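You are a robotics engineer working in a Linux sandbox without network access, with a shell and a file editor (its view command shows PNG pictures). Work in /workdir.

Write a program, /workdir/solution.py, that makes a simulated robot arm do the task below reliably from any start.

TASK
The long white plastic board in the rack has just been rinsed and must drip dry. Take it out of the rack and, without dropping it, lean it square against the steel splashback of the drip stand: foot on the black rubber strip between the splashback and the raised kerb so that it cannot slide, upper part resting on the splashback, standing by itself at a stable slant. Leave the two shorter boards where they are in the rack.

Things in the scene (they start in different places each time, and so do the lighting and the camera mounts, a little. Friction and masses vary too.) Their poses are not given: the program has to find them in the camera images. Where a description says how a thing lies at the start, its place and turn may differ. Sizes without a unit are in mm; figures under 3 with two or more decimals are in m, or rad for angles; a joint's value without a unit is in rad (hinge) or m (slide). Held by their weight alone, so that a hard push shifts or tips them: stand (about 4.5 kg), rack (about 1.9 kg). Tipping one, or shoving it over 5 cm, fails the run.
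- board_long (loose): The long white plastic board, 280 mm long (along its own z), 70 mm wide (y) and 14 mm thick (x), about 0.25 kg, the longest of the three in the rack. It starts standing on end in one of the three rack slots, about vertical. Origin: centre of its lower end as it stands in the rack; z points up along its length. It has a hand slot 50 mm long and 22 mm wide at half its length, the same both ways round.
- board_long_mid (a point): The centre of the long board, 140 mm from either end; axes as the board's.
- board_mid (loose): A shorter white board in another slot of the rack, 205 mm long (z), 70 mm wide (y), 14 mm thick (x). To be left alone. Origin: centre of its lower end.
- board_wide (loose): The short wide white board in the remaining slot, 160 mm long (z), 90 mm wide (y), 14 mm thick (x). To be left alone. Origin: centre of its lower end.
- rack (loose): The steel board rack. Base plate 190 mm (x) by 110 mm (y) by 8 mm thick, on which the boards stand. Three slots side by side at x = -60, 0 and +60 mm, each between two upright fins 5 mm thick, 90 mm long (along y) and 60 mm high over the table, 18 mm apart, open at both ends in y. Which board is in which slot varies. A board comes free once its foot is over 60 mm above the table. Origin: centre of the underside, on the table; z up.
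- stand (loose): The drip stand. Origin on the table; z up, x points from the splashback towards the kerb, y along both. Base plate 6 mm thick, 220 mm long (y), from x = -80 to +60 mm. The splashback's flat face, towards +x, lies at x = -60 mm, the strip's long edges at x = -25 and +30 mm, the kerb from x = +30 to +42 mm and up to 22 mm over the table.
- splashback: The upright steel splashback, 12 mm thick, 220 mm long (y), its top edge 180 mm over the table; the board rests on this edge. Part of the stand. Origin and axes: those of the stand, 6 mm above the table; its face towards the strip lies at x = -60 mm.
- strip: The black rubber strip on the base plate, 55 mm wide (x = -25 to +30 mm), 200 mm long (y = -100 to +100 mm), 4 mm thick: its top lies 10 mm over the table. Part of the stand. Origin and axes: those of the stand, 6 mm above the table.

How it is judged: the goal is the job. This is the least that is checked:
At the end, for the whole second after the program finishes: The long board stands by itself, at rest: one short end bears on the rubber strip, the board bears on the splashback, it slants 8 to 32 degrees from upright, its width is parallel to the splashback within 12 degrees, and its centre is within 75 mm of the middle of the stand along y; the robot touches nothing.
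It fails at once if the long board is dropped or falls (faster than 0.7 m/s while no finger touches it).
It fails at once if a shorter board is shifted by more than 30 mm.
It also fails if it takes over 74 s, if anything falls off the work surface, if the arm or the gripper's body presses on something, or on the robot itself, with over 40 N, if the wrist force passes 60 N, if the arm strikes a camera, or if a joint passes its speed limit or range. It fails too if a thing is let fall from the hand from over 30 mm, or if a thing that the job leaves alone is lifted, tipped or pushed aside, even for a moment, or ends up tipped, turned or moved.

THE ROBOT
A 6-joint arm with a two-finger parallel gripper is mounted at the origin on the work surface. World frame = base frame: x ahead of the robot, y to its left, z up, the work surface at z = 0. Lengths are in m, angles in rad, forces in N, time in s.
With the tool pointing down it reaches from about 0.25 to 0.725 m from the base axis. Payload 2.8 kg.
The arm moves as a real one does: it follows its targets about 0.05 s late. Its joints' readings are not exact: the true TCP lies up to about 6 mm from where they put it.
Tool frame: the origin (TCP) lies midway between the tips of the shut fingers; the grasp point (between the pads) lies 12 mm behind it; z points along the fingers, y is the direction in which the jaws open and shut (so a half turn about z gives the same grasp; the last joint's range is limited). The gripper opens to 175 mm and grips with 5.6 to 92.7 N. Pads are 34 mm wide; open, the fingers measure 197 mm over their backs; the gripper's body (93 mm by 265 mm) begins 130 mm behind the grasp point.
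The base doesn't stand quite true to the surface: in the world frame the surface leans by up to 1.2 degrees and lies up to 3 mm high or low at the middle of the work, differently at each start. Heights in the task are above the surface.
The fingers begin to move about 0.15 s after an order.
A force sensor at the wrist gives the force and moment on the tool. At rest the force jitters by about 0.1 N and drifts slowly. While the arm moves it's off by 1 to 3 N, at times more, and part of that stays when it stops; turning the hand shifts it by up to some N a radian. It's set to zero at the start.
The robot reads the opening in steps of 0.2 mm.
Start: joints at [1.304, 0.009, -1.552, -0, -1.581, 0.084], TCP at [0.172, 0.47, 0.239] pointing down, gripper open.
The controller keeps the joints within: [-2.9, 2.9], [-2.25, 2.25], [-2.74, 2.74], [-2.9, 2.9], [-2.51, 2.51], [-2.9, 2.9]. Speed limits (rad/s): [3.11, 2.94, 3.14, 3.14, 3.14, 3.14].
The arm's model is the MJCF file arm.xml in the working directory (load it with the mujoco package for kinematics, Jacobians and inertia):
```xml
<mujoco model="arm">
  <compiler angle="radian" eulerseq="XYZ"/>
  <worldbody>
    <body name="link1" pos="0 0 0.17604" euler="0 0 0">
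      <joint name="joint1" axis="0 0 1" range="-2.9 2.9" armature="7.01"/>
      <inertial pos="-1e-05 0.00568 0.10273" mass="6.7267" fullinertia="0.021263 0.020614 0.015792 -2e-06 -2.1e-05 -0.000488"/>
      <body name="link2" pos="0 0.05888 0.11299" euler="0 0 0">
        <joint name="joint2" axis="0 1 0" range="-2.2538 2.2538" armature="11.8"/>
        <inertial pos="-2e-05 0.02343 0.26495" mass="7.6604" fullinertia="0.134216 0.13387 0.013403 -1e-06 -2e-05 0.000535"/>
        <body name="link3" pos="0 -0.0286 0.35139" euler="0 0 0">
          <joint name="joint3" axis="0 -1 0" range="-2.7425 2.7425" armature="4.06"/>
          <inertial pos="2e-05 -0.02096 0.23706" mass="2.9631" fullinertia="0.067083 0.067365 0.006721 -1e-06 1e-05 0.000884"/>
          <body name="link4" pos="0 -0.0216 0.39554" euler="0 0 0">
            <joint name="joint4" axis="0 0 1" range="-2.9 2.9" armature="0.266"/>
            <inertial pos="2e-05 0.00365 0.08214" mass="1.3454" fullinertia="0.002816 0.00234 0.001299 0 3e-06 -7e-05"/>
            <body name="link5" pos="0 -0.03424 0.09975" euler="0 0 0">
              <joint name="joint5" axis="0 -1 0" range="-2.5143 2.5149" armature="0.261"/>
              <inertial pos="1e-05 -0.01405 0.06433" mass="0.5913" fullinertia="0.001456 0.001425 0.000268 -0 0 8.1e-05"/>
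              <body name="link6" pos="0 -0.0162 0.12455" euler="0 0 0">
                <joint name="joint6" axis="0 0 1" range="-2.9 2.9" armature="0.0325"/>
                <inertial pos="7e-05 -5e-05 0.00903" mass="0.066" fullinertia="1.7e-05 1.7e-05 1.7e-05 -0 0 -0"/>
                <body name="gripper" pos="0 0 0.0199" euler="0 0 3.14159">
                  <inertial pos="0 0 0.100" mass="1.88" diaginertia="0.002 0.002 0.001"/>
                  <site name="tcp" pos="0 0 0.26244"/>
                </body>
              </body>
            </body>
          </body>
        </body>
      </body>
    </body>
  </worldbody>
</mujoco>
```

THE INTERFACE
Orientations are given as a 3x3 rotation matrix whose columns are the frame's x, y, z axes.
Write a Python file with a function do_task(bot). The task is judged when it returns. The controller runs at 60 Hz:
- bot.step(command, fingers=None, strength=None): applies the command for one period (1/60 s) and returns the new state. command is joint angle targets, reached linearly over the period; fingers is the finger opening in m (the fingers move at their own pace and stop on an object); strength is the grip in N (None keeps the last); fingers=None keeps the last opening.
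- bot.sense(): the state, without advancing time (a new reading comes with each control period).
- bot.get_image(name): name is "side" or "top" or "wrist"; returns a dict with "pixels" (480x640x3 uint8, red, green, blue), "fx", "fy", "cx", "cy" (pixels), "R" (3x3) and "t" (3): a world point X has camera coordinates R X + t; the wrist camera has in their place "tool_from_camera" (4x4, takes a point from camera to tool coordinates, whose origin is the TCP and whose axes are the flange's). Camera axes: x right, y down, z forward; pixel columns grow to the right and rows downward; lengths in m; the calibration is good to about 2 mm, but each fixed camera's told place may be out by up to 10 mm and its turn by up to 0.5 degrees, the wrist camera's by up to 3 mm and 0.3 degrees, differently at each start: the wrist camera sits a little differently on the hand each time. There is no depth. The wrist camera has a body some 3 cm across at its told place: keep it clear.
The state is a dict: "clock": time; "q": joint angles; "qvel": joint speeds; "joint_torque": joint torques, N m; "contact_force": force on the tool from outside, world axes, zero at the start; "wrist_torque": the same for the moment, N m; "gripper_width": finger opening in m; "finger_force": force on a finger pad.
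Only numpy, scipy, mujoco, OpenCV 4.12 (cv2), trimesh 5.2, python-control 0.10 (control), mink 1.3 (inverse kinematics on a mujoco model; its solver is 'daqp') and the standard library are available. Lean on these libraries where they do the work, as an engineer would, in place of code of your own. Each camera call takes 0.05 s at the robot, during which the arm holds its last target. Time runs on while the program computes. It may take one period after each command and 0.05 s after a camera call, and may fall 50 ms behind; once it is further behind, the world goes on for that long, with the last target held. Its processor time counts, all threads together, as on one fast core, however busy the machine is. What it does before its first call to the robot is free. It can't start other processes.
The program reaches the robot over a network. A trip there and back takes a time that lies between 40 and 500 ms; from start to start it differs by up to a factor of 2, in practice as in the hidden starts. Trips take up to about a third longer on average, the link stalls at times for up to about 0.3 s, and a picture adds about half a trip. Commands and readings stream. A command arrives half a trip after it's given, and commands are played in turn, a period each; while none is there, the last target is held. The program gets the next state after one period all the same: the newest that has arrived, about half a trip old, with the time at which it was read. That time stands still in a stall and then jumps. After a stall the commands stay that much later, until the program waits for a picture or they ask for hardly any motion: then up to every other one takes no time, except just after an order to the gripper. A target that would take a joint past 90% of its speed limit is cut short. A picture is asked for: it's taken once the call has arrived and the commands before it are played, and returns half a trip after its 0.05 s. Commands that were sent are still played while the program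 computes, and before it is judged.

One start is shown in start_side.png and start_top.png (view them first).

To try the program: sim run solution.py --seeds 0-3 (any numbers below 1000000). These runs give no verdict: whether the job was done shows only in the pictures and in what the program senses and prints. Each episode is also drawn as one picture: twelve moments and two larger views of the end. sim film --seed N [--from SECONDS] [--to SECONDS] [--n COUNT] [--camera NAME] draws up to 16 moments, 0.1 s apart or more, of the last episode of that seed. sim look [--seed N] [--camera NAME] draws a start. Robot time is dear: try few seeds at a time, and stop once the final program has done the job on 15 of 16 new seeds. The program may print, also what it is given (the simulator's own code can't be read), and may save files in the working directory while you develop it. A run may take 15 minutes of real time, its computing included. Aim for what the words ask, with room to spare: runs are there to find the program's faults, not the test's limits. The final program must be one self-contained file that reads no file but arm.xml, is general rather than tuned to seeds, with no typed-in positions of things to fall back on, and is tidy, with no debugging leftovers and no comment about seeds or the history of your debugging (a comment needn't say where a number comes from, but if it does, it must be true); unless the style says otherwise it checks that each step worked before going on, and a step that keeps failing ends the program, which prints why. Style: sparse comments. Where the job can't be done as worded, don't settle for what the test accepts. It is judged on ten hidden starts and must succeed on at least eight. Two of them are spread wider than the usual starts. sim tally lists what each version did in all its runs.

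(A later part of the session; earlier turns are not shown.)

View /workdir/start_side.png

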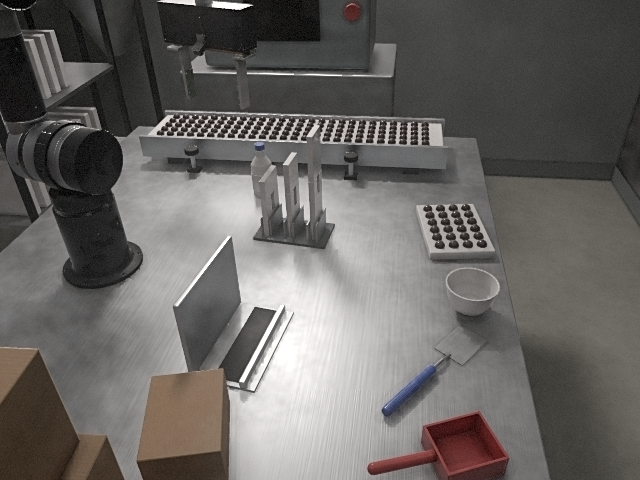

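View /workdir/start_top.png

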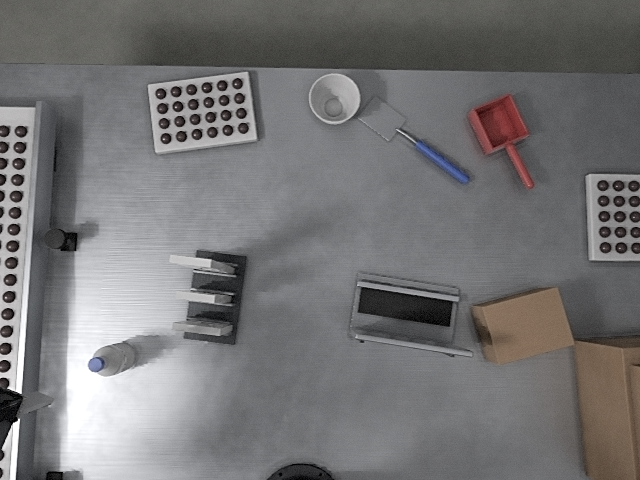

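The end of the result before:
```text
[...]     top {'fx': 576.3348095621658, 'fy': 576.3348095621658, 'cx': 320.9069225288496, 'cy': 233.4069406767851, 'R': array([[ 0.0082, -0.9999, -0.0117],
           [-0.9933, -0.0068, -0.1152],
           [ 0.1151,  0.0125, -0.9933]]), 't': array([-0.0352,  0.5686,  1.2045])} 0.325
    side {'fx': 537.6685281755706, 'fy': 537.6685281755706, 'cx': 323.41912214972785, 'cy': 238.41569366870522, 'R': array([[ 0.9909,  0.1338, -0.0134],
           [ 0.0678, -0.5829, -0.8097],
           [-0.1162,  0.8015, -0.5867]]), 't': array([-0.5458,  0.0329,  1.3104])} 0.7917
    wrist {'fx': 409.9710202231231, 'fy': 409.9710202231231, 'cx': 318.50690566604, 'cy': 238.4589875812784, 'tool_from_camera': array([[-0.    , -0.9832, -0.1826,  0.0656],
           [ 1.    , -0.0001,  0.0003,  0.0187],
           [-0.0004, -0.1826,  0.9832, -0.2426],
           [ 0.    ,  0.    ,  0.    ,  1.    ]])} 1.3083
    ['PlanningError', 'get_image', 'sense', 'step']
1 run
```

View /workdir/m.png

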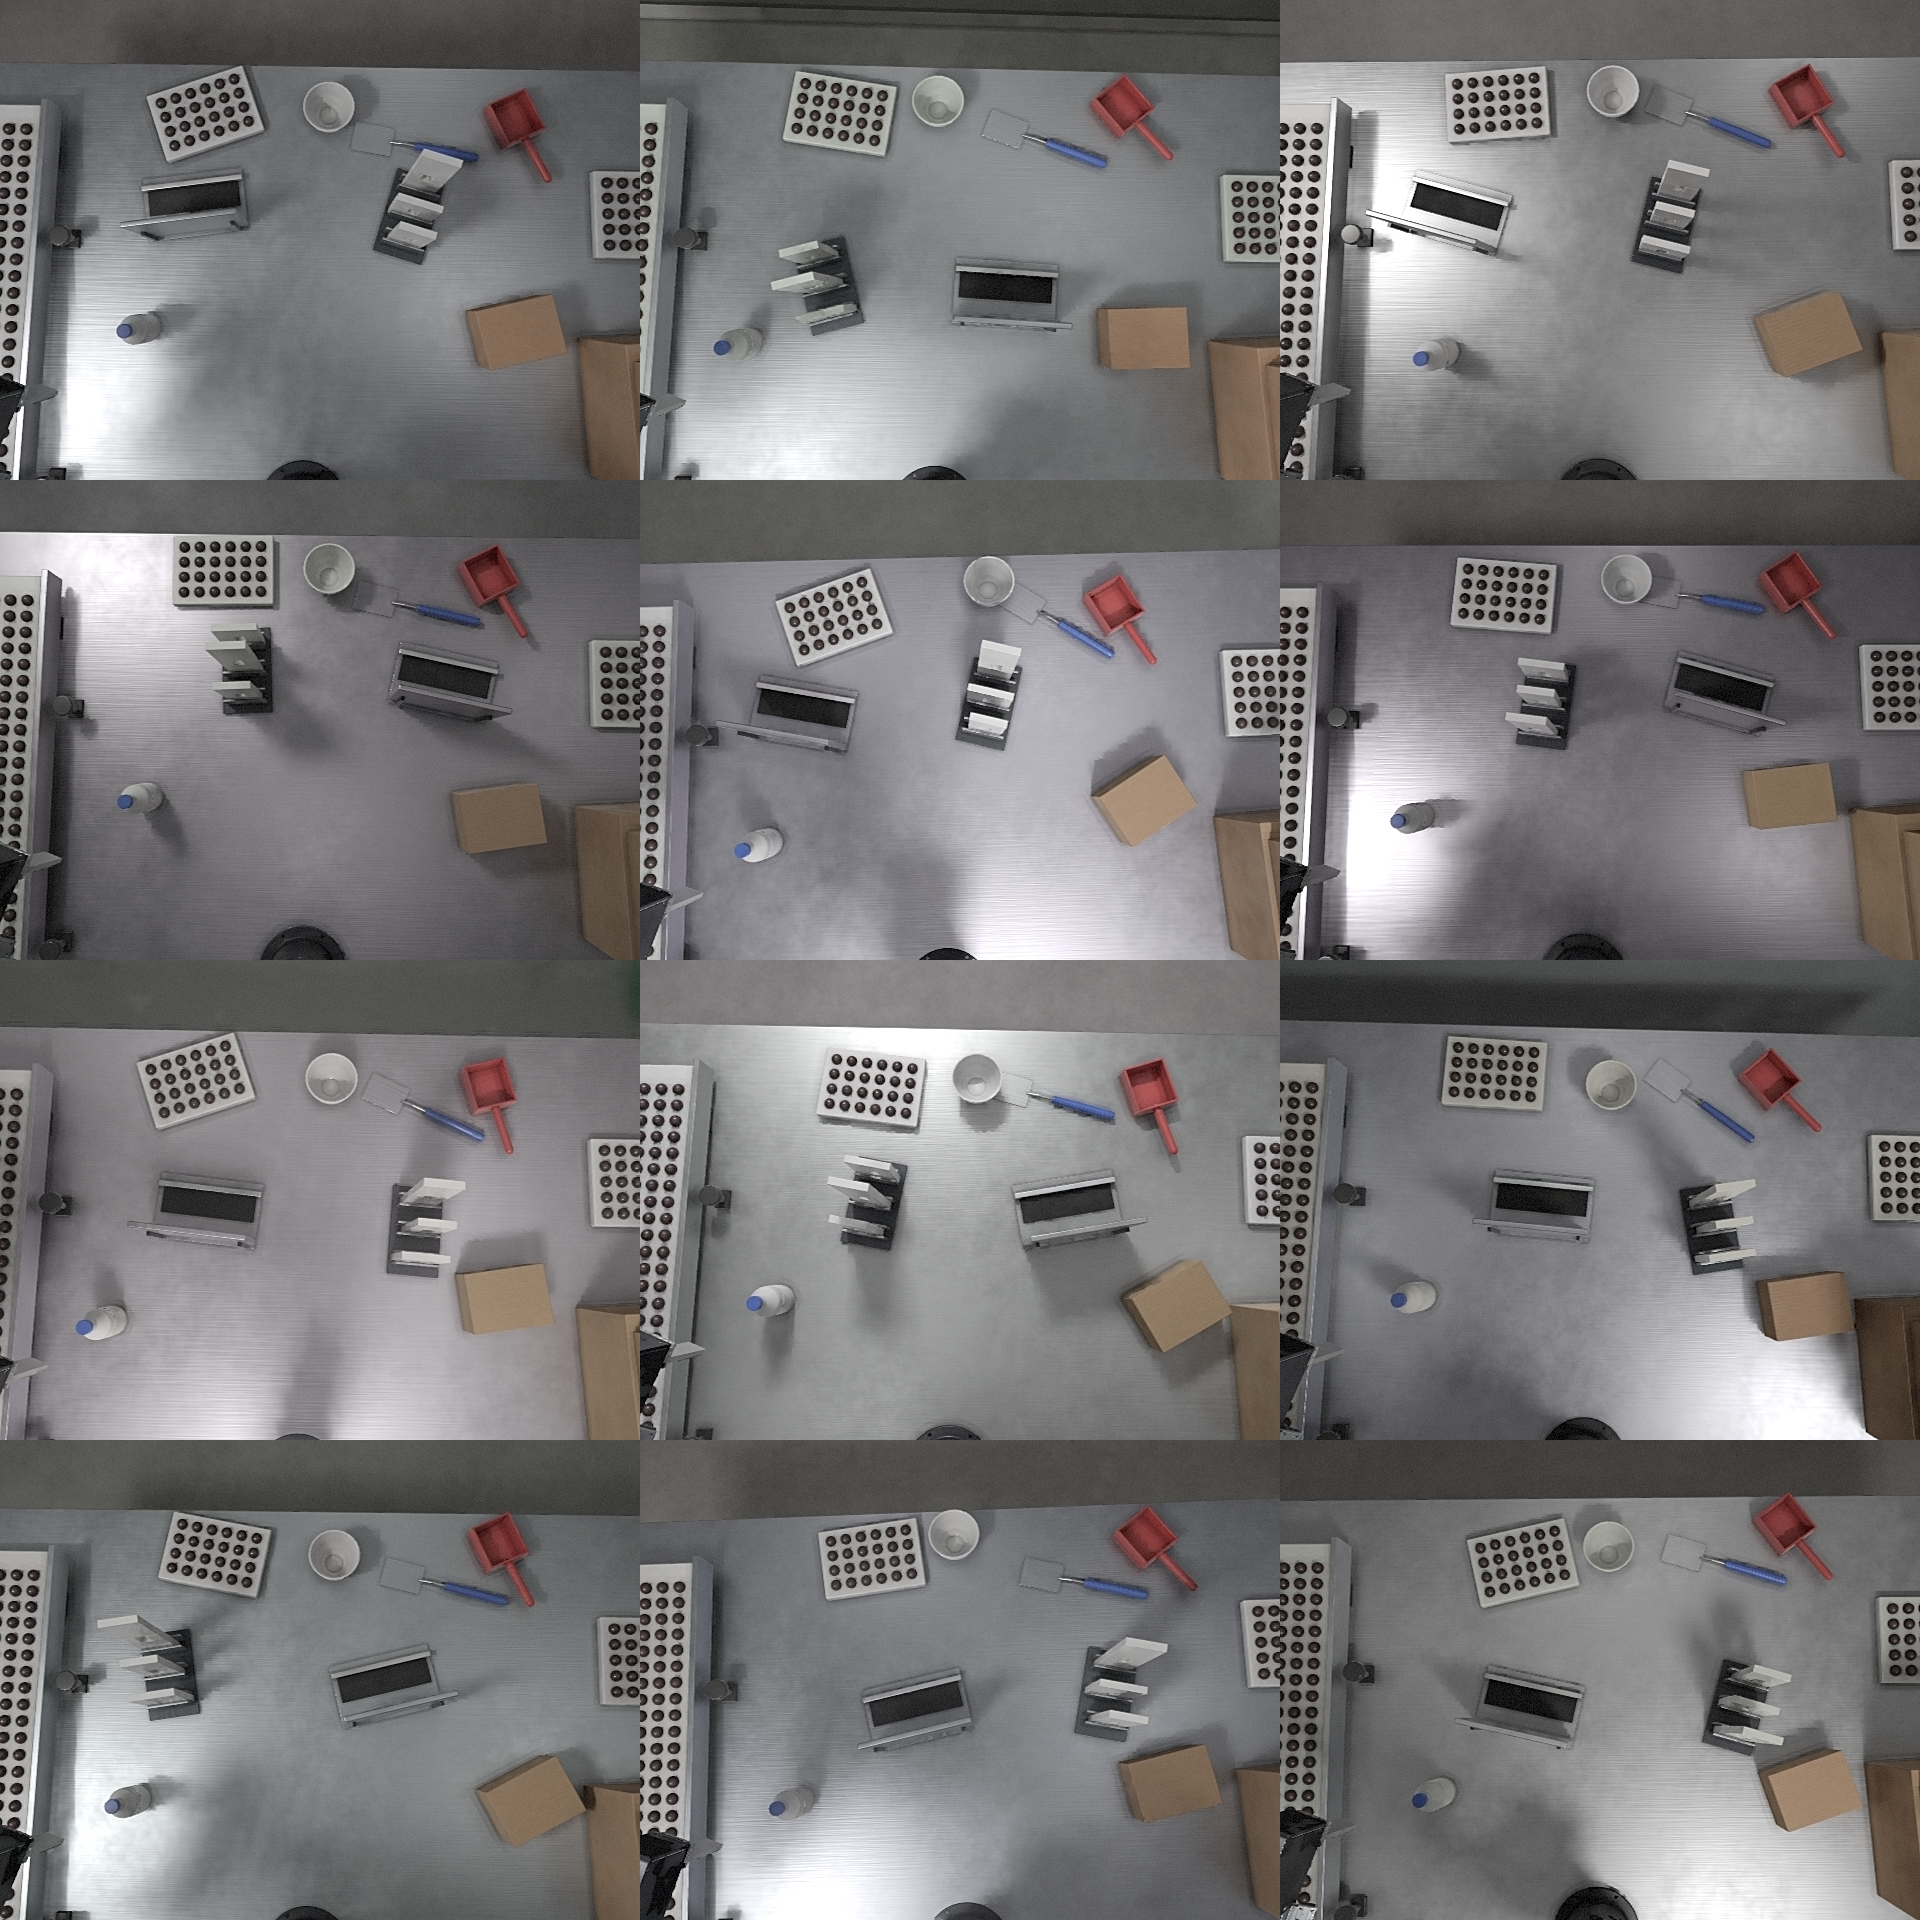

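```bash
cd /workdir; for s in $(seq 12 47); do sim look --seed $s --camera top >/dev/null; done; ls pics | wc -l
cat > dev/p1_head.py <<'E'
"""Take the long board out of the rack and lean it against the drip stand's splashback."""
from dataclasses import dataclass, field
from itertools import permutations, product

import cv2
import mink
import mujoco
import numpy as np
from scipy.interpolate import CubicSpline
from scipy.ndimage import gaussian_filter1d
from scipy.spatial.transform import Rotation

cv2.setNumThreads(1)

DT = 1 / 60
MM = 1e-3
DEG = np.pi / 180

THICKNESS = 0.014
BOARDS = {"long": (0.070, 0.280), "mid": (0.070, 0.205), "wide": (0.090, 0.160)}
WIDTH, LENGTH = BOARDS["long"]
SLOTS = (-0.060, 0.0, 0.060)
RACK_FLOOR = 0.008
STRIP_X, STRIP_TOP = (-0.025, 0.030), 0.010
SPLASH_X, SPLASH_TOP = -0.060, 0.180


class Failure(Exception):
    pass


def pose(xyz=(0, 0, 0), rotvec=(0, 0, 0)):
    T = np.eye(4)
    T[:3, :3] = cv2.Rodrigues(np.array(rotvec, float))[0]
    T[:3, 3] = xyz
    return T


def shift(x=0.0, y=0.0, z=0.0):
    return pose((x, y, z))


def turn(x=0.0, y=0.0, z=0.0):
    return pose(rotvec=(x, y, z))


def apply(T, points):
    return np.asarray(points) @ T[:3, :3].T + T[:3, 3]


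inv = np.linalg.inv

E
cat > dev/p2_coarse.py <<'E'

# ---------------------------------------------------------------- vision

class View:
    """One picture, in log brightness, with the camera's told pose."""

    def __init__(self, camera, shot, tool=None):
        self.camera = camera
        self.K = np.array([[shot["fx"], 0, shot["cx"]], [0, shot["fy"], shot["cy"]], [0, 0, 1]])
        grey = cv2.cvtColor(np.asarray(shot["pixels"], np.float32), cv2.COLOR_RGB2GRAY)
        self.image = np.log(cv2.GaussianBlur(grey, (0, 0), 0.7) + 40)
        if camera == "wrist":
            self.pose = tool @ shot["tool_from_camera"]
        else:
            self.pose = inv(np.vstack([np.c_[shot["R"], shot["t"]], [0, 0, 0, 1]]))


class PlanView:
    """The top picture resampled on level planes, in a grid turned by a trial yaw."""
    CELL, SIZE, CENTRE = 0.0025, 440, (0.5, 0, 0)

    def __init__(self, view, yaw):
        self.view = view
        half = self.CELL * self.SIZE / 2
        self.frame = pose(self.CENTRE, (0, 0, yaw)) @ shift(-half, -half)

    def moved(self, image, x, y=0.0):
        M = np.array([[1, 0, -round(x / self.CELL)], [0, 1, -round(y / self.CELL)]], float)
        return cv2.warpAffine(image, M, image.shape, flags=cv2.INTER_NEAREST)

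    def outline(self, z, size_x, size_y, polarity):
        """Edge support for a rectangle centred on each cell: bright (+1), dark (-1) or either (0)."""
        P = self.view.K @ (inv(self.view.pose) @ self.frame @ shift(z=z))[:3]
        H = P[:, [0, 1, 3]] * (self.CELL, self.CELL, 1)
        plane = cv2.warpPerspective(self.view.image, H, (self.SIZE,) * 2, borderMode=cv2.BORDER_REPLICATE,
                                    flags=cv2.INTER_LINEAR | cv2.WARP_INVERSE_MAP)
        total = 0
        for ax, ay, length in ((1, 0, size_y), (0, 1, size_x)):
            slope = cv2.Sobel(plane, -1, ax, ay, scale=1 / 8)
            n = int(length / self.CELL) | 1
            edge = cv2.blur(slope / (np.abs(slope) + 0.06), (1, n) if ax else (n, 1))
            for side in (-1, 1):
                support = self.moved(edge, side * ax * size_x / 2, side * ay * size_y / 2)
                total = total + (-side * polarity * support if polarity else np.abs(support))
        return total / 4

    def best(self, score):
        _, value, _, (col, row) = cv2.minMaxLoc(score)
        return value, self.frame @ shift(col * self.CELL, row * self.CELL)


def search_top(view):
    """Rough poses of the rack and of the strip's centre, each up to a half turn."""
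    racks, strips = [], []
    for yaw in np.arange(-90, 90, 4) * DEG:
        plan = PlanView(view, yaw)
        strips.append(plan.best(plan.outline(STRIP_TOP, 0.055, 0.200, -1)))
        tops = {}
        for name, (width, length) in BOARDS.items():
            top = cv2.dilate(plan.outline(RACK_FLOOR + length, THICKNESS, width, 1), np.ones((7, 3)))
            tops.update({(name, x): plan.moved(top, x) for x in SLOTS})
        plate = plan.outline(RACK_FLOOR, 0.190, 0.110, -1)
        for order in permutations(BOARDS):
            score = 0.4 * plate + 0.2 * sum(tops[key] for key in zip(order, SLOTS))
            racks.append(plan.best(score) + (order,))
    return racks, strips
E
cat > dev/t_coarse.py <<'E'
exec(open('dev/p1_head.py').read()+open('dev/p2_coarse.py').read())
import time
cal={'fx': 576.33, 'fy': 576.33, 'cx': 320.9, 'cy': 233.4, 'R': np.array([[ 0.0082, -0.9999, -0.0117],[-0.9933, -0.0068, -0.1152],[ 0.1151,  0.0125, -0.9933]]), 't': np.array([-0.0352,  0.5686,  1.2045])}
out=[]
for i in range(14,62):
    im=cv2.imread(f'pics/look_{i}.png'); v=View('top',dict(cal,pixels=im[...,::-1]))
    t=time.process_time(); R,S=search_top(v); t=time.process_time()-t
    s=''
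    def rect(T,z,a,b,c):
        p=apply(inv(v.pose)@T,[(-a/2,-b/2,z),(a/2,-b/2,z),(a/2,b/2,z),(-a/2,b/2,z)])@v.K.T
        cv2.polylines(im,[np.int32(p[:,:2]/p[:,2:]+.5)],True,c)
    for L in R,S:
        L.sort(key=lambda a:-a[0]); b=L[0]; o=[a[0] for a in L if np.linalg.norm(a[1][:3,3]-b[1][:3,3])>.04][0]
        s+=f' | {b[0]:.2f} (other {o:.2f}) {b[1][0,3]:.3f} {b[1][1,3]:+.3f} {np.arctan2(b[1][1,0],b[1][0,0])/DEG:+3.0f}'
    k=R[0][2].index('long')
    print(i-14,s,R[0][2],'%.2f'%[a[0] for a in R if a[2].index('long')!=k][0],round(t,2))
    rect(R[0][1],.008,.19,.11,(0,255,0));rect(R[0][1]@shift(SLOTS[k]),.288,.014,.07,(0,0,255));rect(S[0][1],.01,.055,.2,(0,255,255))
    out.append(im[120:380,80:520])
cv2.imwrite('m.png',np.vstack([np.hstack(out[k:k+6]) for k in range(0,48,6)]))
E
python dev/t_coarse.py
```

View /workdir/m.png

```text
61
0  | 0.64 (other 0.40) 0.612 -0.223 -18 | 0.76 (other 0.62) 0.649 +0.252  +6 ('mid', 'wide', 'long') 0.44 1.15
1  | 0.55 (other 0.38) 0.457 +0.255 +14 | 0.83 (other 0.66) 0.456 -0.126  -2 ('wide', 'long', 'mid') 0.39 1.28
2  | 0.66 (other 0.48) 0.591 -0.172 -14 | 0.88 (other 0.65) 0.631 +0.287 -14 ('wide', 'mid', 'long') 0.48 1.22
3  | 0.48 (other 0.46) 0.663 +0.133  +2 | 0.74 (other 0.63) 0.657 -0.302 -14 ('mid', 'long', 'wide') 0.43 1.24
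4  | 0.66 (other 0.36) 0.596 -0.091 -14 | 0.83 (other 0.54) 0.581 +0.316 -10 ('mid', 'wide', 'long') 0.57 1.31
5  | 0.60 (other 0.49) 0.588 +0.091  -6 | 0.75 (other 0.59) 0.634 -0.291 -14 ('long', 'mid', 'wide') 0.49 1.21
6  | 0.52 (other 0.38) 0.493 -0.236  -6 | 0.74 (other 0.61) 0.548 +0.216  -6 ('wide', 'mid', 'long') 0.49 1.3
7  | 0.58 (other 0.39) 0.553 +0.158 -10 | 0.82 (other 0.59) 0.551 -0.260 +10 ('mid', 'long', 'wide') 0.43 1.25
8  | 0.61 (other 0.40) 0.499 -0.269 +10 | 0.84 (other 0.44) 0.558 +0.099  -6 ('wide', 'mid', 'long') 0.51 1.28
9  | 0.57 (other 0.38) 0.569 +0.302 +10 | 0.82 (other 0.61) 0.560 -0.168 +14 ('wide', 'mid', 'long') 0.41 1.14
10  | 0.58 (other 0.39) 0.530 -0.346 -10 | 0.78 (other 0.47) 0.504 +0.068 +14 ('mid', 'wide', 'long') 0.42 1.09
11  | 0.54 (other 0.38) 0.497 -0.325 -18 | 0.78 (other 0.58) 0.511 +0.122 -10 ('long', 'wide', 'mid') 0.41 1.23
12  | 0.56 (other 0.37) 0.612 +0.249 -10 | 0.83 (other 0.65) 0.592 -0.118 -14 ('wide', 'mid', 'long') 0.41 1.26
13  | 0.40 (other 0.35) 0.818 +0.185 -86 | 0.72 (other 0.59) 0.650 -0.178 -18 ('wide', 'long', 'mid') 0.39 1.22
14  | 0.63 (other 0.38) 0.523 +0.261 +14 | 0.80 (other 0.61) 0.524 -0.178  +6 ('long', 'wide', 'mid') 0.46 1.25
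15  | 0.49 (other 0.37) 0.499 -0.221 -14 | 0.78 (other 0.58) 0.498 +0.145  -2 ('wide', 'mid', 'long') 0.41 1.3
16  | 0.51 (other 0.45) 0.618 +0.194  -6 | 0.82 (other 0.64) 0.604 -0.198 +14 ('mid', 'long', 'wide') 0.46 1.28
17  | 0.59 (other 0.40) 0.607 -0.197  -6 | 0.75 (other 0.61) 0.594 +0.243  +2 ('wide', 'long', 'mid') 0.41 1.25
18  | 0.55 (other 0.37) 0.577 +0.310 -14 | 0.81 (other 0.62) 0.538 -0.099  +6 ('wide', 'mid', 'long') 0.46 1.33
19  | 0.57 (other 0.38) 0.447 +0.158 -14 | 0.85 (other 0.61) 0.448 -0.244  +2 ('long', 'wide', 'mid') 0.46 1.0
20  | 0.56 (other 0.37) 0.524 +0.122  -2 | 0.67 (other 0.60) 0.503 -0.259 +18 ('wide', 'long', 'mid') 0.47 1.04
21  | 0.54 (other 0.33) 0.571 +0.315 -10 | 0.78 (other 0.56) 0.532 -0.129  -6 ('long', 'wide', 'mid') 0.43 1.08
22  | 0.55 (other 0.38) 0.560 +0.150  +6 | 0.78 (other 0.66) 0.544 -0.337 +10 ('long', 'wide', 'mid') 0.49 1.07
23  | 0.47 (other 0.47) 0.554 -0.292 -14 | 0.83 (other 0.63) 0.575 +0.149 -10 ('mid', 'wide', 'long') 0.47 1.06
24  | 0.44 (other 0.41) 0.589 +0.172  -2 | 0.81 (other 0.60) 0.563 -0.255 -14 ('long', 'mid', 'wide') 0.40 1.29
25  | 0.56 (other 0.42) 0.594 -0.183  -2 | 0.72 (other 0.54) 0.583 +0.247 +14 ('wide', 'mid', 'long') 0.41 1.28
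26  | 0.58 (other 0.41) 0.520 -0.355  +6 | 0.77 (other 0.61) 0.567 +0.090 -10 ('wide', 'mid', 'long') 0.45 1.24
27  | 0.59 (other 0.37) 0.581 +0.313  -6 | 0.81 (other 0.52) 0.545 -0.145 -10 ('long', 'wide', 'mid') 0.45 1.31
28  | 0.65 (other 0.41) 0.472 -0.217 -14 | 0.83 (other 0.42) 0.431 +0.156 +18 ('long', 'mid', 'wide') 0.55 1.34
29  | 0.57 (other 0.36) 0.529 -0.165 -10 | 0.85 (other 0.61) 0.540 +0.221  -2 ('long', 'wide', 'mid') 0.53 1.28
30  | 0.43 (other 0.33) 0.500 -0.284  +6 | 0.77 (other 0.58) 0.550 +0.178 -14 ('wide', 'long', 'mid') 0.43 1.31
31  | 0.58 (other 0.36) 0.443 +0.138  +2 | 0.83 (other 0.56) 0.455 -0.284 -10 ('long', 'wide', 'mid') 0.55 1.3
32  | 0.49 (other 0.39) 0.605 +0.115  -6 | 0.82 (other 0.65) 0.561 -0.343  +6 ('mid', 'long', 'wide') 0.39 1.39
33  | 0.57 (other 0.41) 0.535 +0.139 -10 | 0.81 (other 0.48) 0.507 -0.270  +2 ('mid', 'long', 'wide') 0.49 1.29
34  | 0.57 (other 0.40) 0.530 -0.213  +6 | 0.75 (other 0.54) 0.567 +0.195 +14 ('mid', 'wide', 'long') 0.43 1.28
35  | 0.59 (other 0.37) 0.585 +0.127 +18 | 0.74 (other 0.61) 0.604 -0.260 +14 ('wide', 'mid', 'long') 0.46 1.1
36  | 0.50 (other 0.39) 0.603 -0.261  -2 | 0.68 (other 0.67) 0.661 +0.182 +14 ('wide', 'mid', 'long') 0.39 0.98
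37  | 0.65 (other 0.47) 0.620 +0.184 +10 | 0.75 (other 0.66) 0.650 -0.225 -14 ('mid', 'long', 'wide') 0.47 0.99
38  | 0.55 (other 0.42) 0.487 -0.303  +6 | 0.76 (other 0.60) 0.538 +0.096  -2 ('mid', 'long', 'wide') 0.47 0.96
39  | 0.56 (other 0.42) 0.530 +0.168  -6 | 0.88 (other 0.64) 0.507 -0.278 -10 ('long', 'wide', 'mid') 0.47 1.18
40  | 0.55 (other 0.40) 0.586 +0.190 -14 | 0.77 (other 0.60) 0.581 -0.255  -6 ('long', 'wide', 'mid') 0.40 1.27
41  | 0.50 (other 0.39) 0.596 -0.210 +14 | 0.79 (other 0.58) 0.602 +0.174  +6 ('wide', 'long', 'mid') 0.36 1.28
42  | 0.53 (other 0.44) 0.541 -0.270  +6 | 0.79 (other 0.44) 0.518 +0.186 +10 ('wide', 'long', 'mid') 0.43 1.25
43  | 0.59 (other 0.41) 0.572 -0.353 +10 | 0.78 (other 0.66) 0.591 +0.085 -10 ('long', 'wide', 'mid') 0.46 1.27
44  | 0.58 (other 0.41) 0.597 -0.257 +14 | 0.85 (other 0.62) 0.616 +0.222  -6 ('long', 'wide', 'mid') 0.44 1.33
45  | 0.52 (other 0.39) 0.635 -0.289 +10 | 0.76 (other 0.64) 0.652 +0.153  +2 ('mid', 'long', 'wide') 0.39 1.27
46  | 0.59 (other 0.40) 0.607 -0.132  +6 | 0.83 (other 0.64) 0.621 +0.293 +10 ('wide', 'mid', 'long') 0.47 1.34
47  | 0.63 (other 0.40) 0.572 -0.237 -14 | 0.85 (other 0.62) 0.603 +0.155 +14 ('long', 'mid', 'wide') 0.48 1.12
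```

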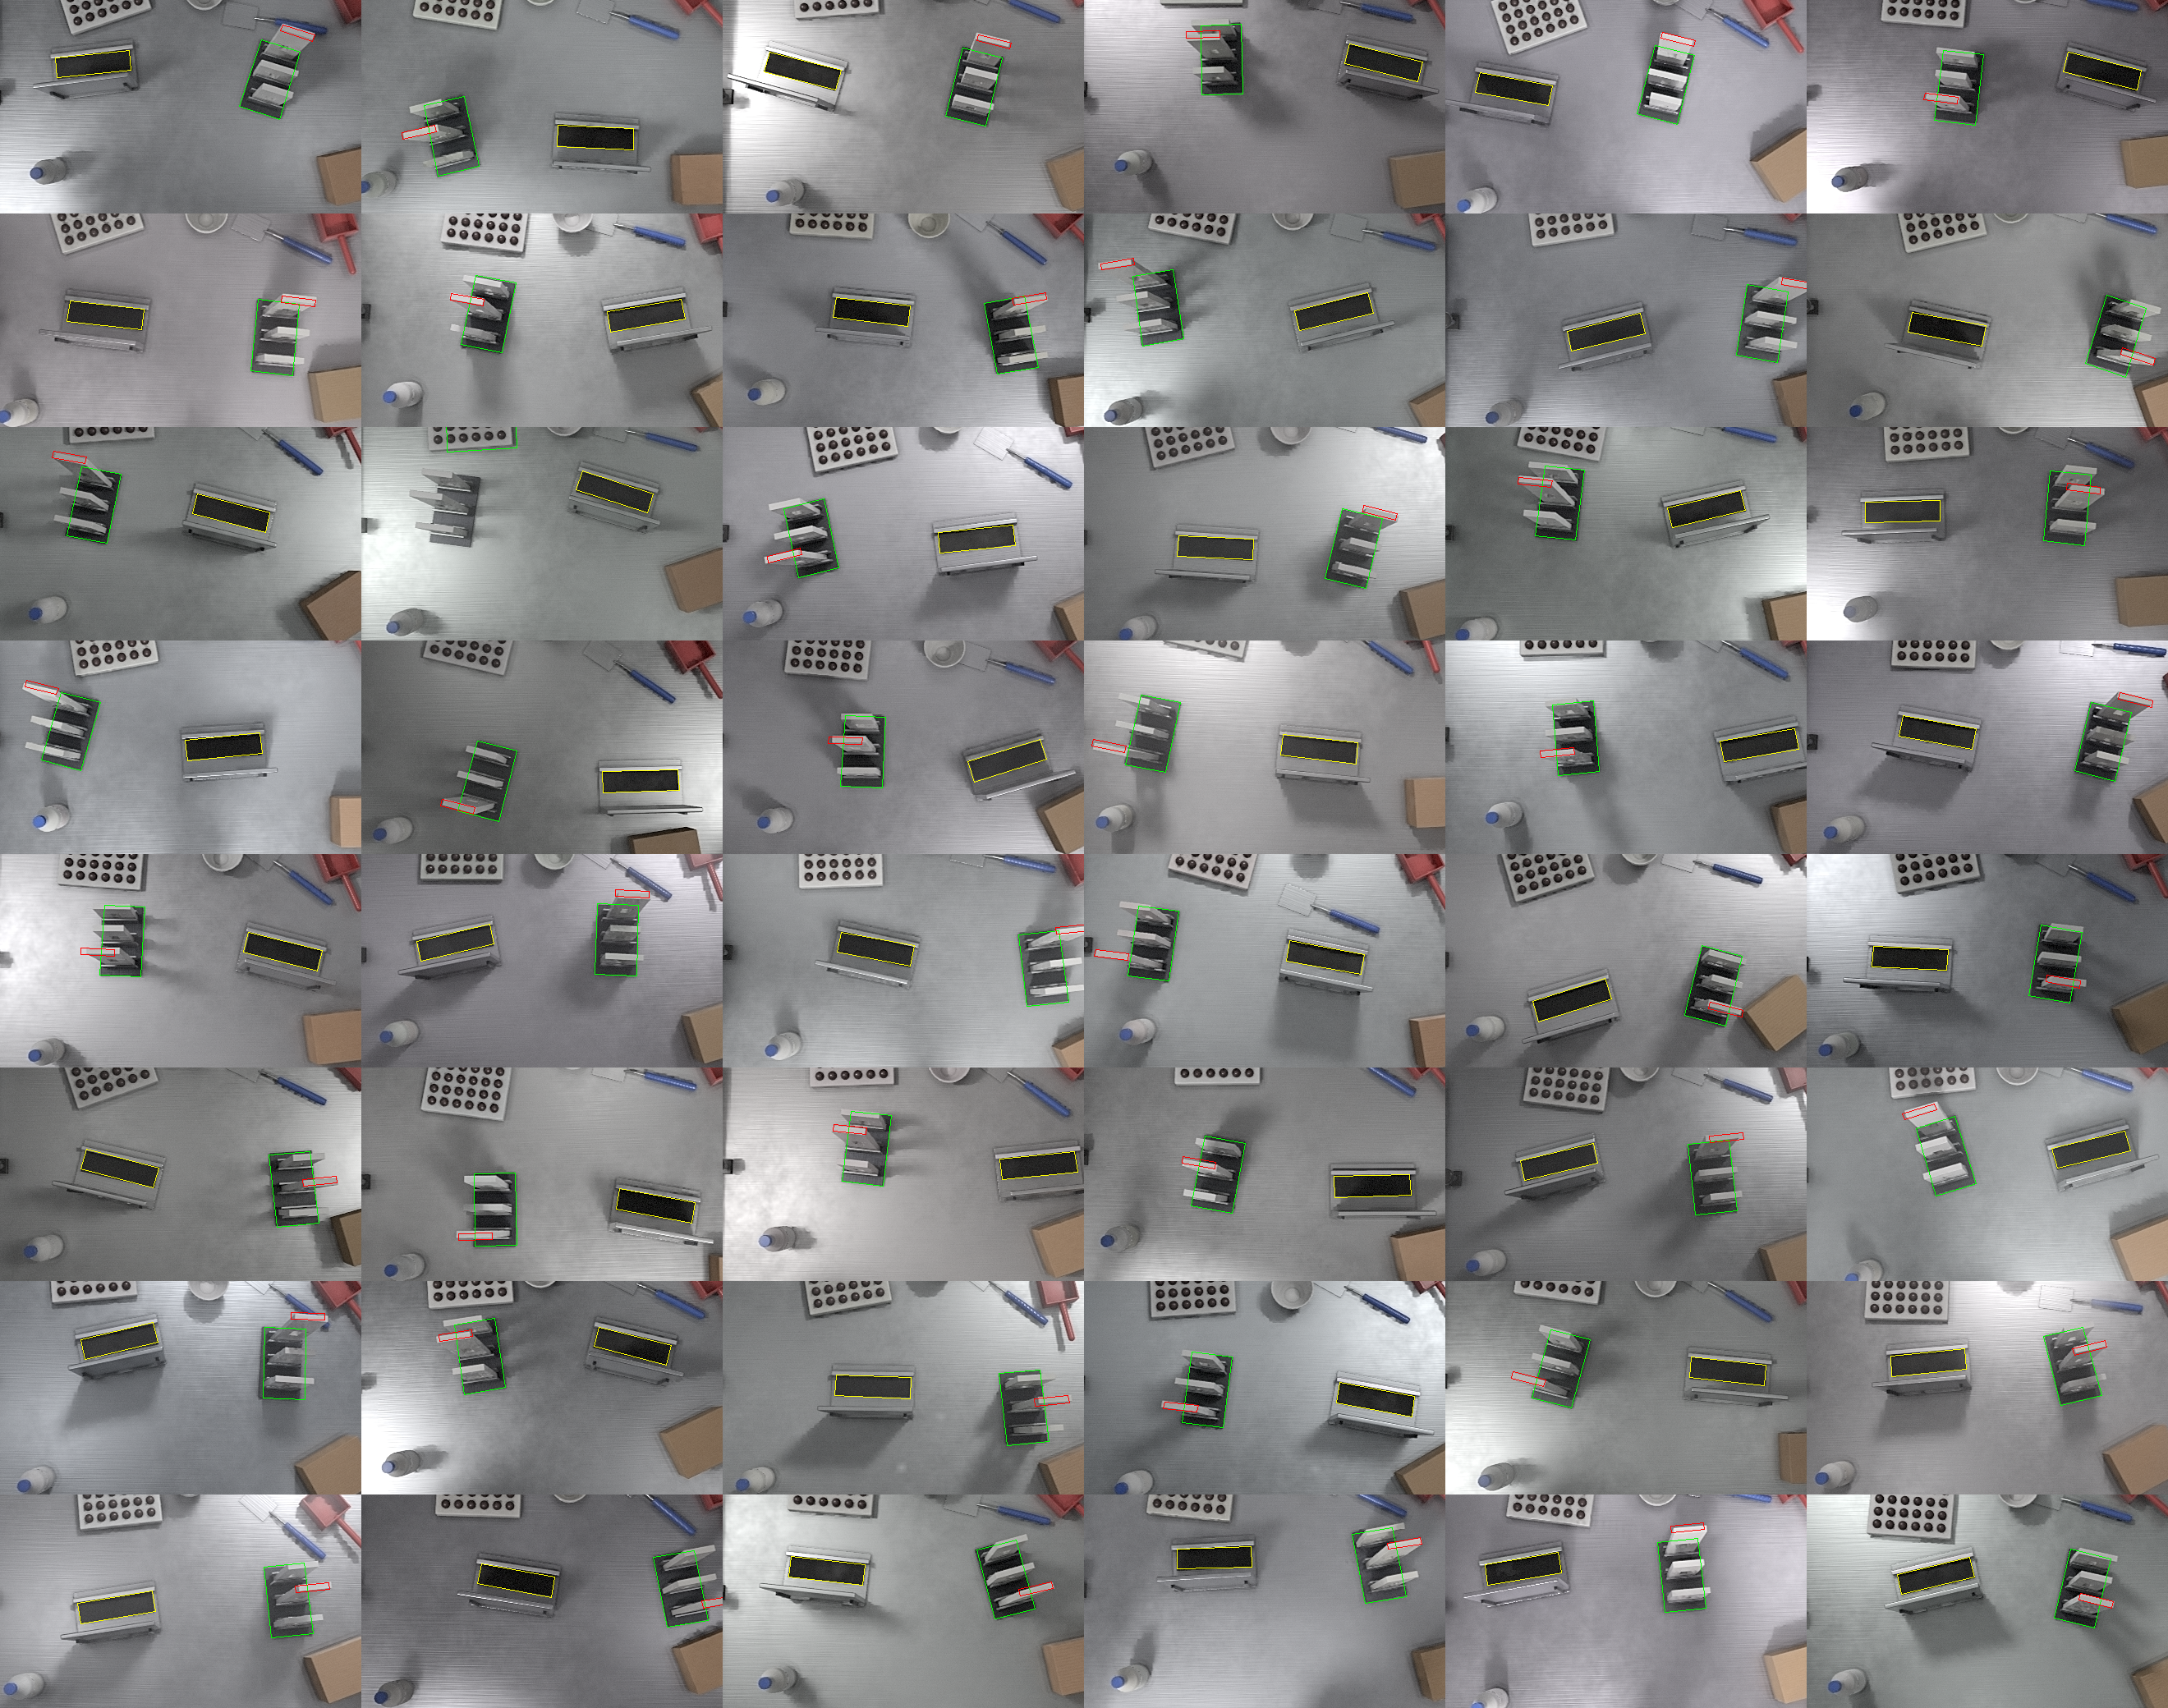

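```bash
cd /workdir
cat > dev/p4_arm.py <<'E'

# ---------------------------------------------------------------- arm

class Arm:
    JOINT_LIMITS = np.array([2.9, 2.25, 2.74, 2.9, 2.51, 2.9]) - 0.1
    STRAIGHTEST_ELBOW = -0.35
    JOINT_SPEED = 1.2

    def __init__(self, bot):
        self.bot = bot
        self.kinematics = mink.Configuration(mujoco.MjModel.from_xml_path("arm.xml"))
        self.task = mink.FrameTask("tcp", "site", position_cost=1.0, orientation_cost=0.4, lm_damping=0.5)
        self.state = bot.sense()
        self.home = np.array(self.state["q"])
        self.q = self.home.copy()

    def fk(self, q):
        self.kinematics.update(np.array(q))
        return self.kinematics.get_transform_frame_to_world("tcp", "site").as_matrix()

    def ik(self, T, q=None):
        """Elbow-up joint angles for a tool pose, or None when it is out of comfortable reach."""
        if q is None:
            q = np.r_[np.arctan2(T[1, 3], T[0, 3]), self.home[1:]]
        self.kinematics.update(q)
        self.task.set_target(mink.SE3.from_matrix(T))
        for _ in range(40):
            if np.abs(self.task.compute_error(self.kinematics)).max() < 5e-6:
                q = self.kinematics.q.copy()
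                return q if np.all(np.abs(q) < self.JOINT_LIMITS) and q[2] < self.STRAIGHTEST_ELBOW else None
            velocity = mink.solve_ik(self.kinematics, [self.task], 1.0, "daqp", damping=1e-8, limits=[])
            self.kinematics.integrate_inplace(velocity, 1.0)
        return None

    def reaches(self, *poses):
        return all(self.ik(T) is not None for T in poses)

    @property
    def tool(self):
        return self.fk(self.q)

    def step(self, q, **grip):
        self.q = q
        self.state = self.bot.step(q, **grip)

    def wait(self, seconds, **grip):
        for _ in range(round(seconds / DT)):
            self.step(self.q, **grip)

    def line(self, goal):
        """Joint path over 0..1 that takes the tool straight to the goal, and its length."""
        start = self.tool
        travel = goal[:3, 3] - start[:3, 3]
        twist = Rotation.from_matrix(start[:3, :3].T @ goal[:3, :3]).as_rotvec()
        knots = np.linspace(0, 1, 3 + int(np.linalg.norm(travel) / 0.04 + np.linalg.norm(twist) / 0.2))
        joints = [self.q]
        for s in knots[1:]:
            joints.append(self.ik(pose(s * travel) @ start @ pose(rotvec=s * twist), joints[-1]))
            if joints[-1] is None:
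                raise Failure(f"no straight path to {goal[:3, 3].round(3)}")
        return CubicSpline(knots, joints), np.linalg.norm(travel)

    def play(self, path, seconds):
        """Follow a path with a minimum-jerk profile, whose peak speed is 1.875 times its mean."""
        steepest = np.abs(path(np.linspace(0, 1, 30), 1)).max()
        n = int(max(seconds, 1.875 * steepest / self.JOINT_SPEED, 0.5) / DT)
        t = np.arange(1, n + 1) / n
        for q in path(t ** 3 * (10 - 15 * t + 6 * t * t)):
            self.step(q)

    def move(self, goal, speed=0.2):
        path, length = self.line(goal)
        self.play(path, 0.4 + length / speed)

    def settle(self):
        """Wait until the readings, which come late, show the arm at rest on its target."""
        calm = 0
        for _ in range(round(3 / DT)):
            clock = self.state["clock"]
            self.step(self.q)
            if np.abs(self.state["q"] - self.q).max() > 0.004 or np.abs(self.state["qvel"]).max() > 0.01:
                calm = 0
            elif self.state["clock"] > clock:
                calm += 1
            if calm >= 6:
                return
        raise Failure("the arm does not come to rest on its target")

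    def look(self, camera):
        if camera == "wrist":
            self.settle()
        shot = self.bot.get_image(camera)
        self.step(self.q)
        return View(camera, shot, self.fk(self.state["q"]))
E
cat > dev/rec.py <<'E'

import pickle,time as _t,hashlib
class Rec:
    def __init__(s,bot): s.b=bot; s.shots=[]; s.log=[]
    def sense(s): return s.b.sense()
    def step(s,q,**k):
        st=s.b.step(q,**k); s.log.append((np.array(q),k,st))
        if s.shots and s.shots[-1][2] is None: s.shots[-1][2]=st
        return st
    def get_image(s,n):
        d=s.b.get_image(n); s.shots.append([n,d,None]); return d
_do=do_task
def do_task(bot):
    r=Rec(bot)
    try: _do(r)
    finally:
        f='data/%d_%s.pkl'%(_t.time(),hashlib.md5(r.shots[0][1]['t'].tobytes()).hexdigest()[:4])
        pickle.dump((r.shots,r.log),open(f,'wb')); print(f)
E
cat > dev/gather_main.py <<'E'
DOWN=turn(x=np.pi)
def do_task(bot):
    arm=Arm(bot)
    top=arm.look('top'); side=arm.look('side')
    R,S=search_top(top)
    rack=max([r for r in R if r[1][0,3]<.72 and r[1][0,0]>.7],key=lambda a:a[0])[1]; stand=max(S,key=lambda a:a[0])[1]
    arm.move(shift(z=.16)@arm.tool)
    for T in (stand@shift(-.03,0,.38),rack@shift(-.03,-.08*np.sign(rack[1,3]),.38),rack@shift(0,0,.34)):
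        for tilt in (0,10,20,30):
            G=T@turn(y=-tilt*DEG)@DOWN
            if arm.reaches(G):break
        arm.move(G,.3); arm.look('wrist'); print(tilt,arm.state['clock'],(arm.state['q']-arm.q).round(4),arm.state['contact_force'].round(2))
E
cat dev/p1_head.py dev/p2_coarse.py dev/p4_arm.py dev/gather_main.py dev/rec.py > dev/gather.py
sim run dev/gather.py --seeds 13; sim run dev/gather.py --seeds 23
```

```text
seed 13: ran (15.88 s, 1.01 s of it while the program computed)
  peaks (forces smoothed over 0.04 s; joint_speed as a share of its limit): {'wrist_N': 5.69, 'joint_speed': 0.24}
  printed:
    0 9.3833 [ 0.0001  0.0001  0.      0.0001 -0.      0.    ] [ 0.83  0.45 -0.07]
    0 12.0417 [-0.0005 -0.     -0.      0.0001  0.      0.0001] [ 0.63  0.2  -0.17]
    0 14.2 [-0.     -0.0002  0.0001  0.0001 -0.      0.    ] [0.63 0.54 0.07]
    data/1799214779_3bab.pkl
seed 13 drawn, picture: /workdir/pics/film_2_13.png
1 run
seed 23: ran (11.43 s, 1.27 s of it while the program computed)
  peaks (forces smoothed over 0.04 s; joint_speed as a share of its limit): {'wrist_N': 7.19, 'joint_speed': 0.31}
  printed:
    0 5.9083 [-0.0003 -0.0004 -0.0002  0.0001  0.      0.    ] [-0.49 -0.36 -0.08]
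    0 8.4417 [ 0.0005 -0.0006 -0.0001 -0.0003  0.     -0.    ] [-0.65 -0.73  0.03]
    0 9.9167 [-0.0002  0.0002  0.0004  0.     -0.0001 -0.0002] [-0.89 -0.85  0.04]
    data/1799214790_aaa7.pkl
seed 23 drawn, picture: /workdir/pics/film_3_23.png
1 run
```

```bash
cd /workdir; sim run dev/gather.py --seeds 30 | grep -v picture;  sim run dev/gather.py --seeds 2 | grep -v picture; python -c "
import pickle,glob,cv2,numpy as np
cv2.imwrite('m.png',np.vstack([np.hstack([s[1]['pixels'][...,::-1] for s in pickle.load(open(f,'rb'))[0][1:]]) for f in sorted(glob.glob('data/*.pkl'))]))"
```

View /workdir/m.png

```text
seed 30: ran (12.47 s, 1.11 s of it while the program computed)
  peaks (forces smoothed over 0.04 s; joint_speed as a share of its limit): {'wrist_N': 2.84, 'joint_speed': 0.37}
  printed:
    0 6.025 [-0.0002 -0.0002 -0.0001  0.0001 -0.0002  0.0001] [ 0.01  0.08 -0.07]
    0 8.8833 [-0.0003 -0.     -0.      0.0001 -0.0001 -0.    ] [0.1  0.28 0.11]
    0 10.8417 [-0.      0.      0.0005 -0.0001  0.0006 -0.0001] [ 0.11  0.1  -0.2 ]
    data/1799214806_8d71.pkl
1 run
seed 2: ran (12.62 s, 1.04 s of it while the program computed)
  peaks (forces smoothed over 0.04 s; joint_speed as a share of its limit): {'wrist_N': 4.37, 'joint_speed': 0.25}
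  printed:
    10 6.4583 [-0.0004 -0.0001 -0.0001  0.      0.      0.0001] [-0.39 -0.33  0.18]
    0 9.225 [ 0. -0. -0.  0.  0.  0.] [ 0.17 -0.37 -0.25]
    0 11.0 [-0.      0.0006  0.0002  0.0007 -0.0001 -0.0002] [-0.11 -0.36 -0.12]
    data/1799214817_508b.pkl
1 run
```

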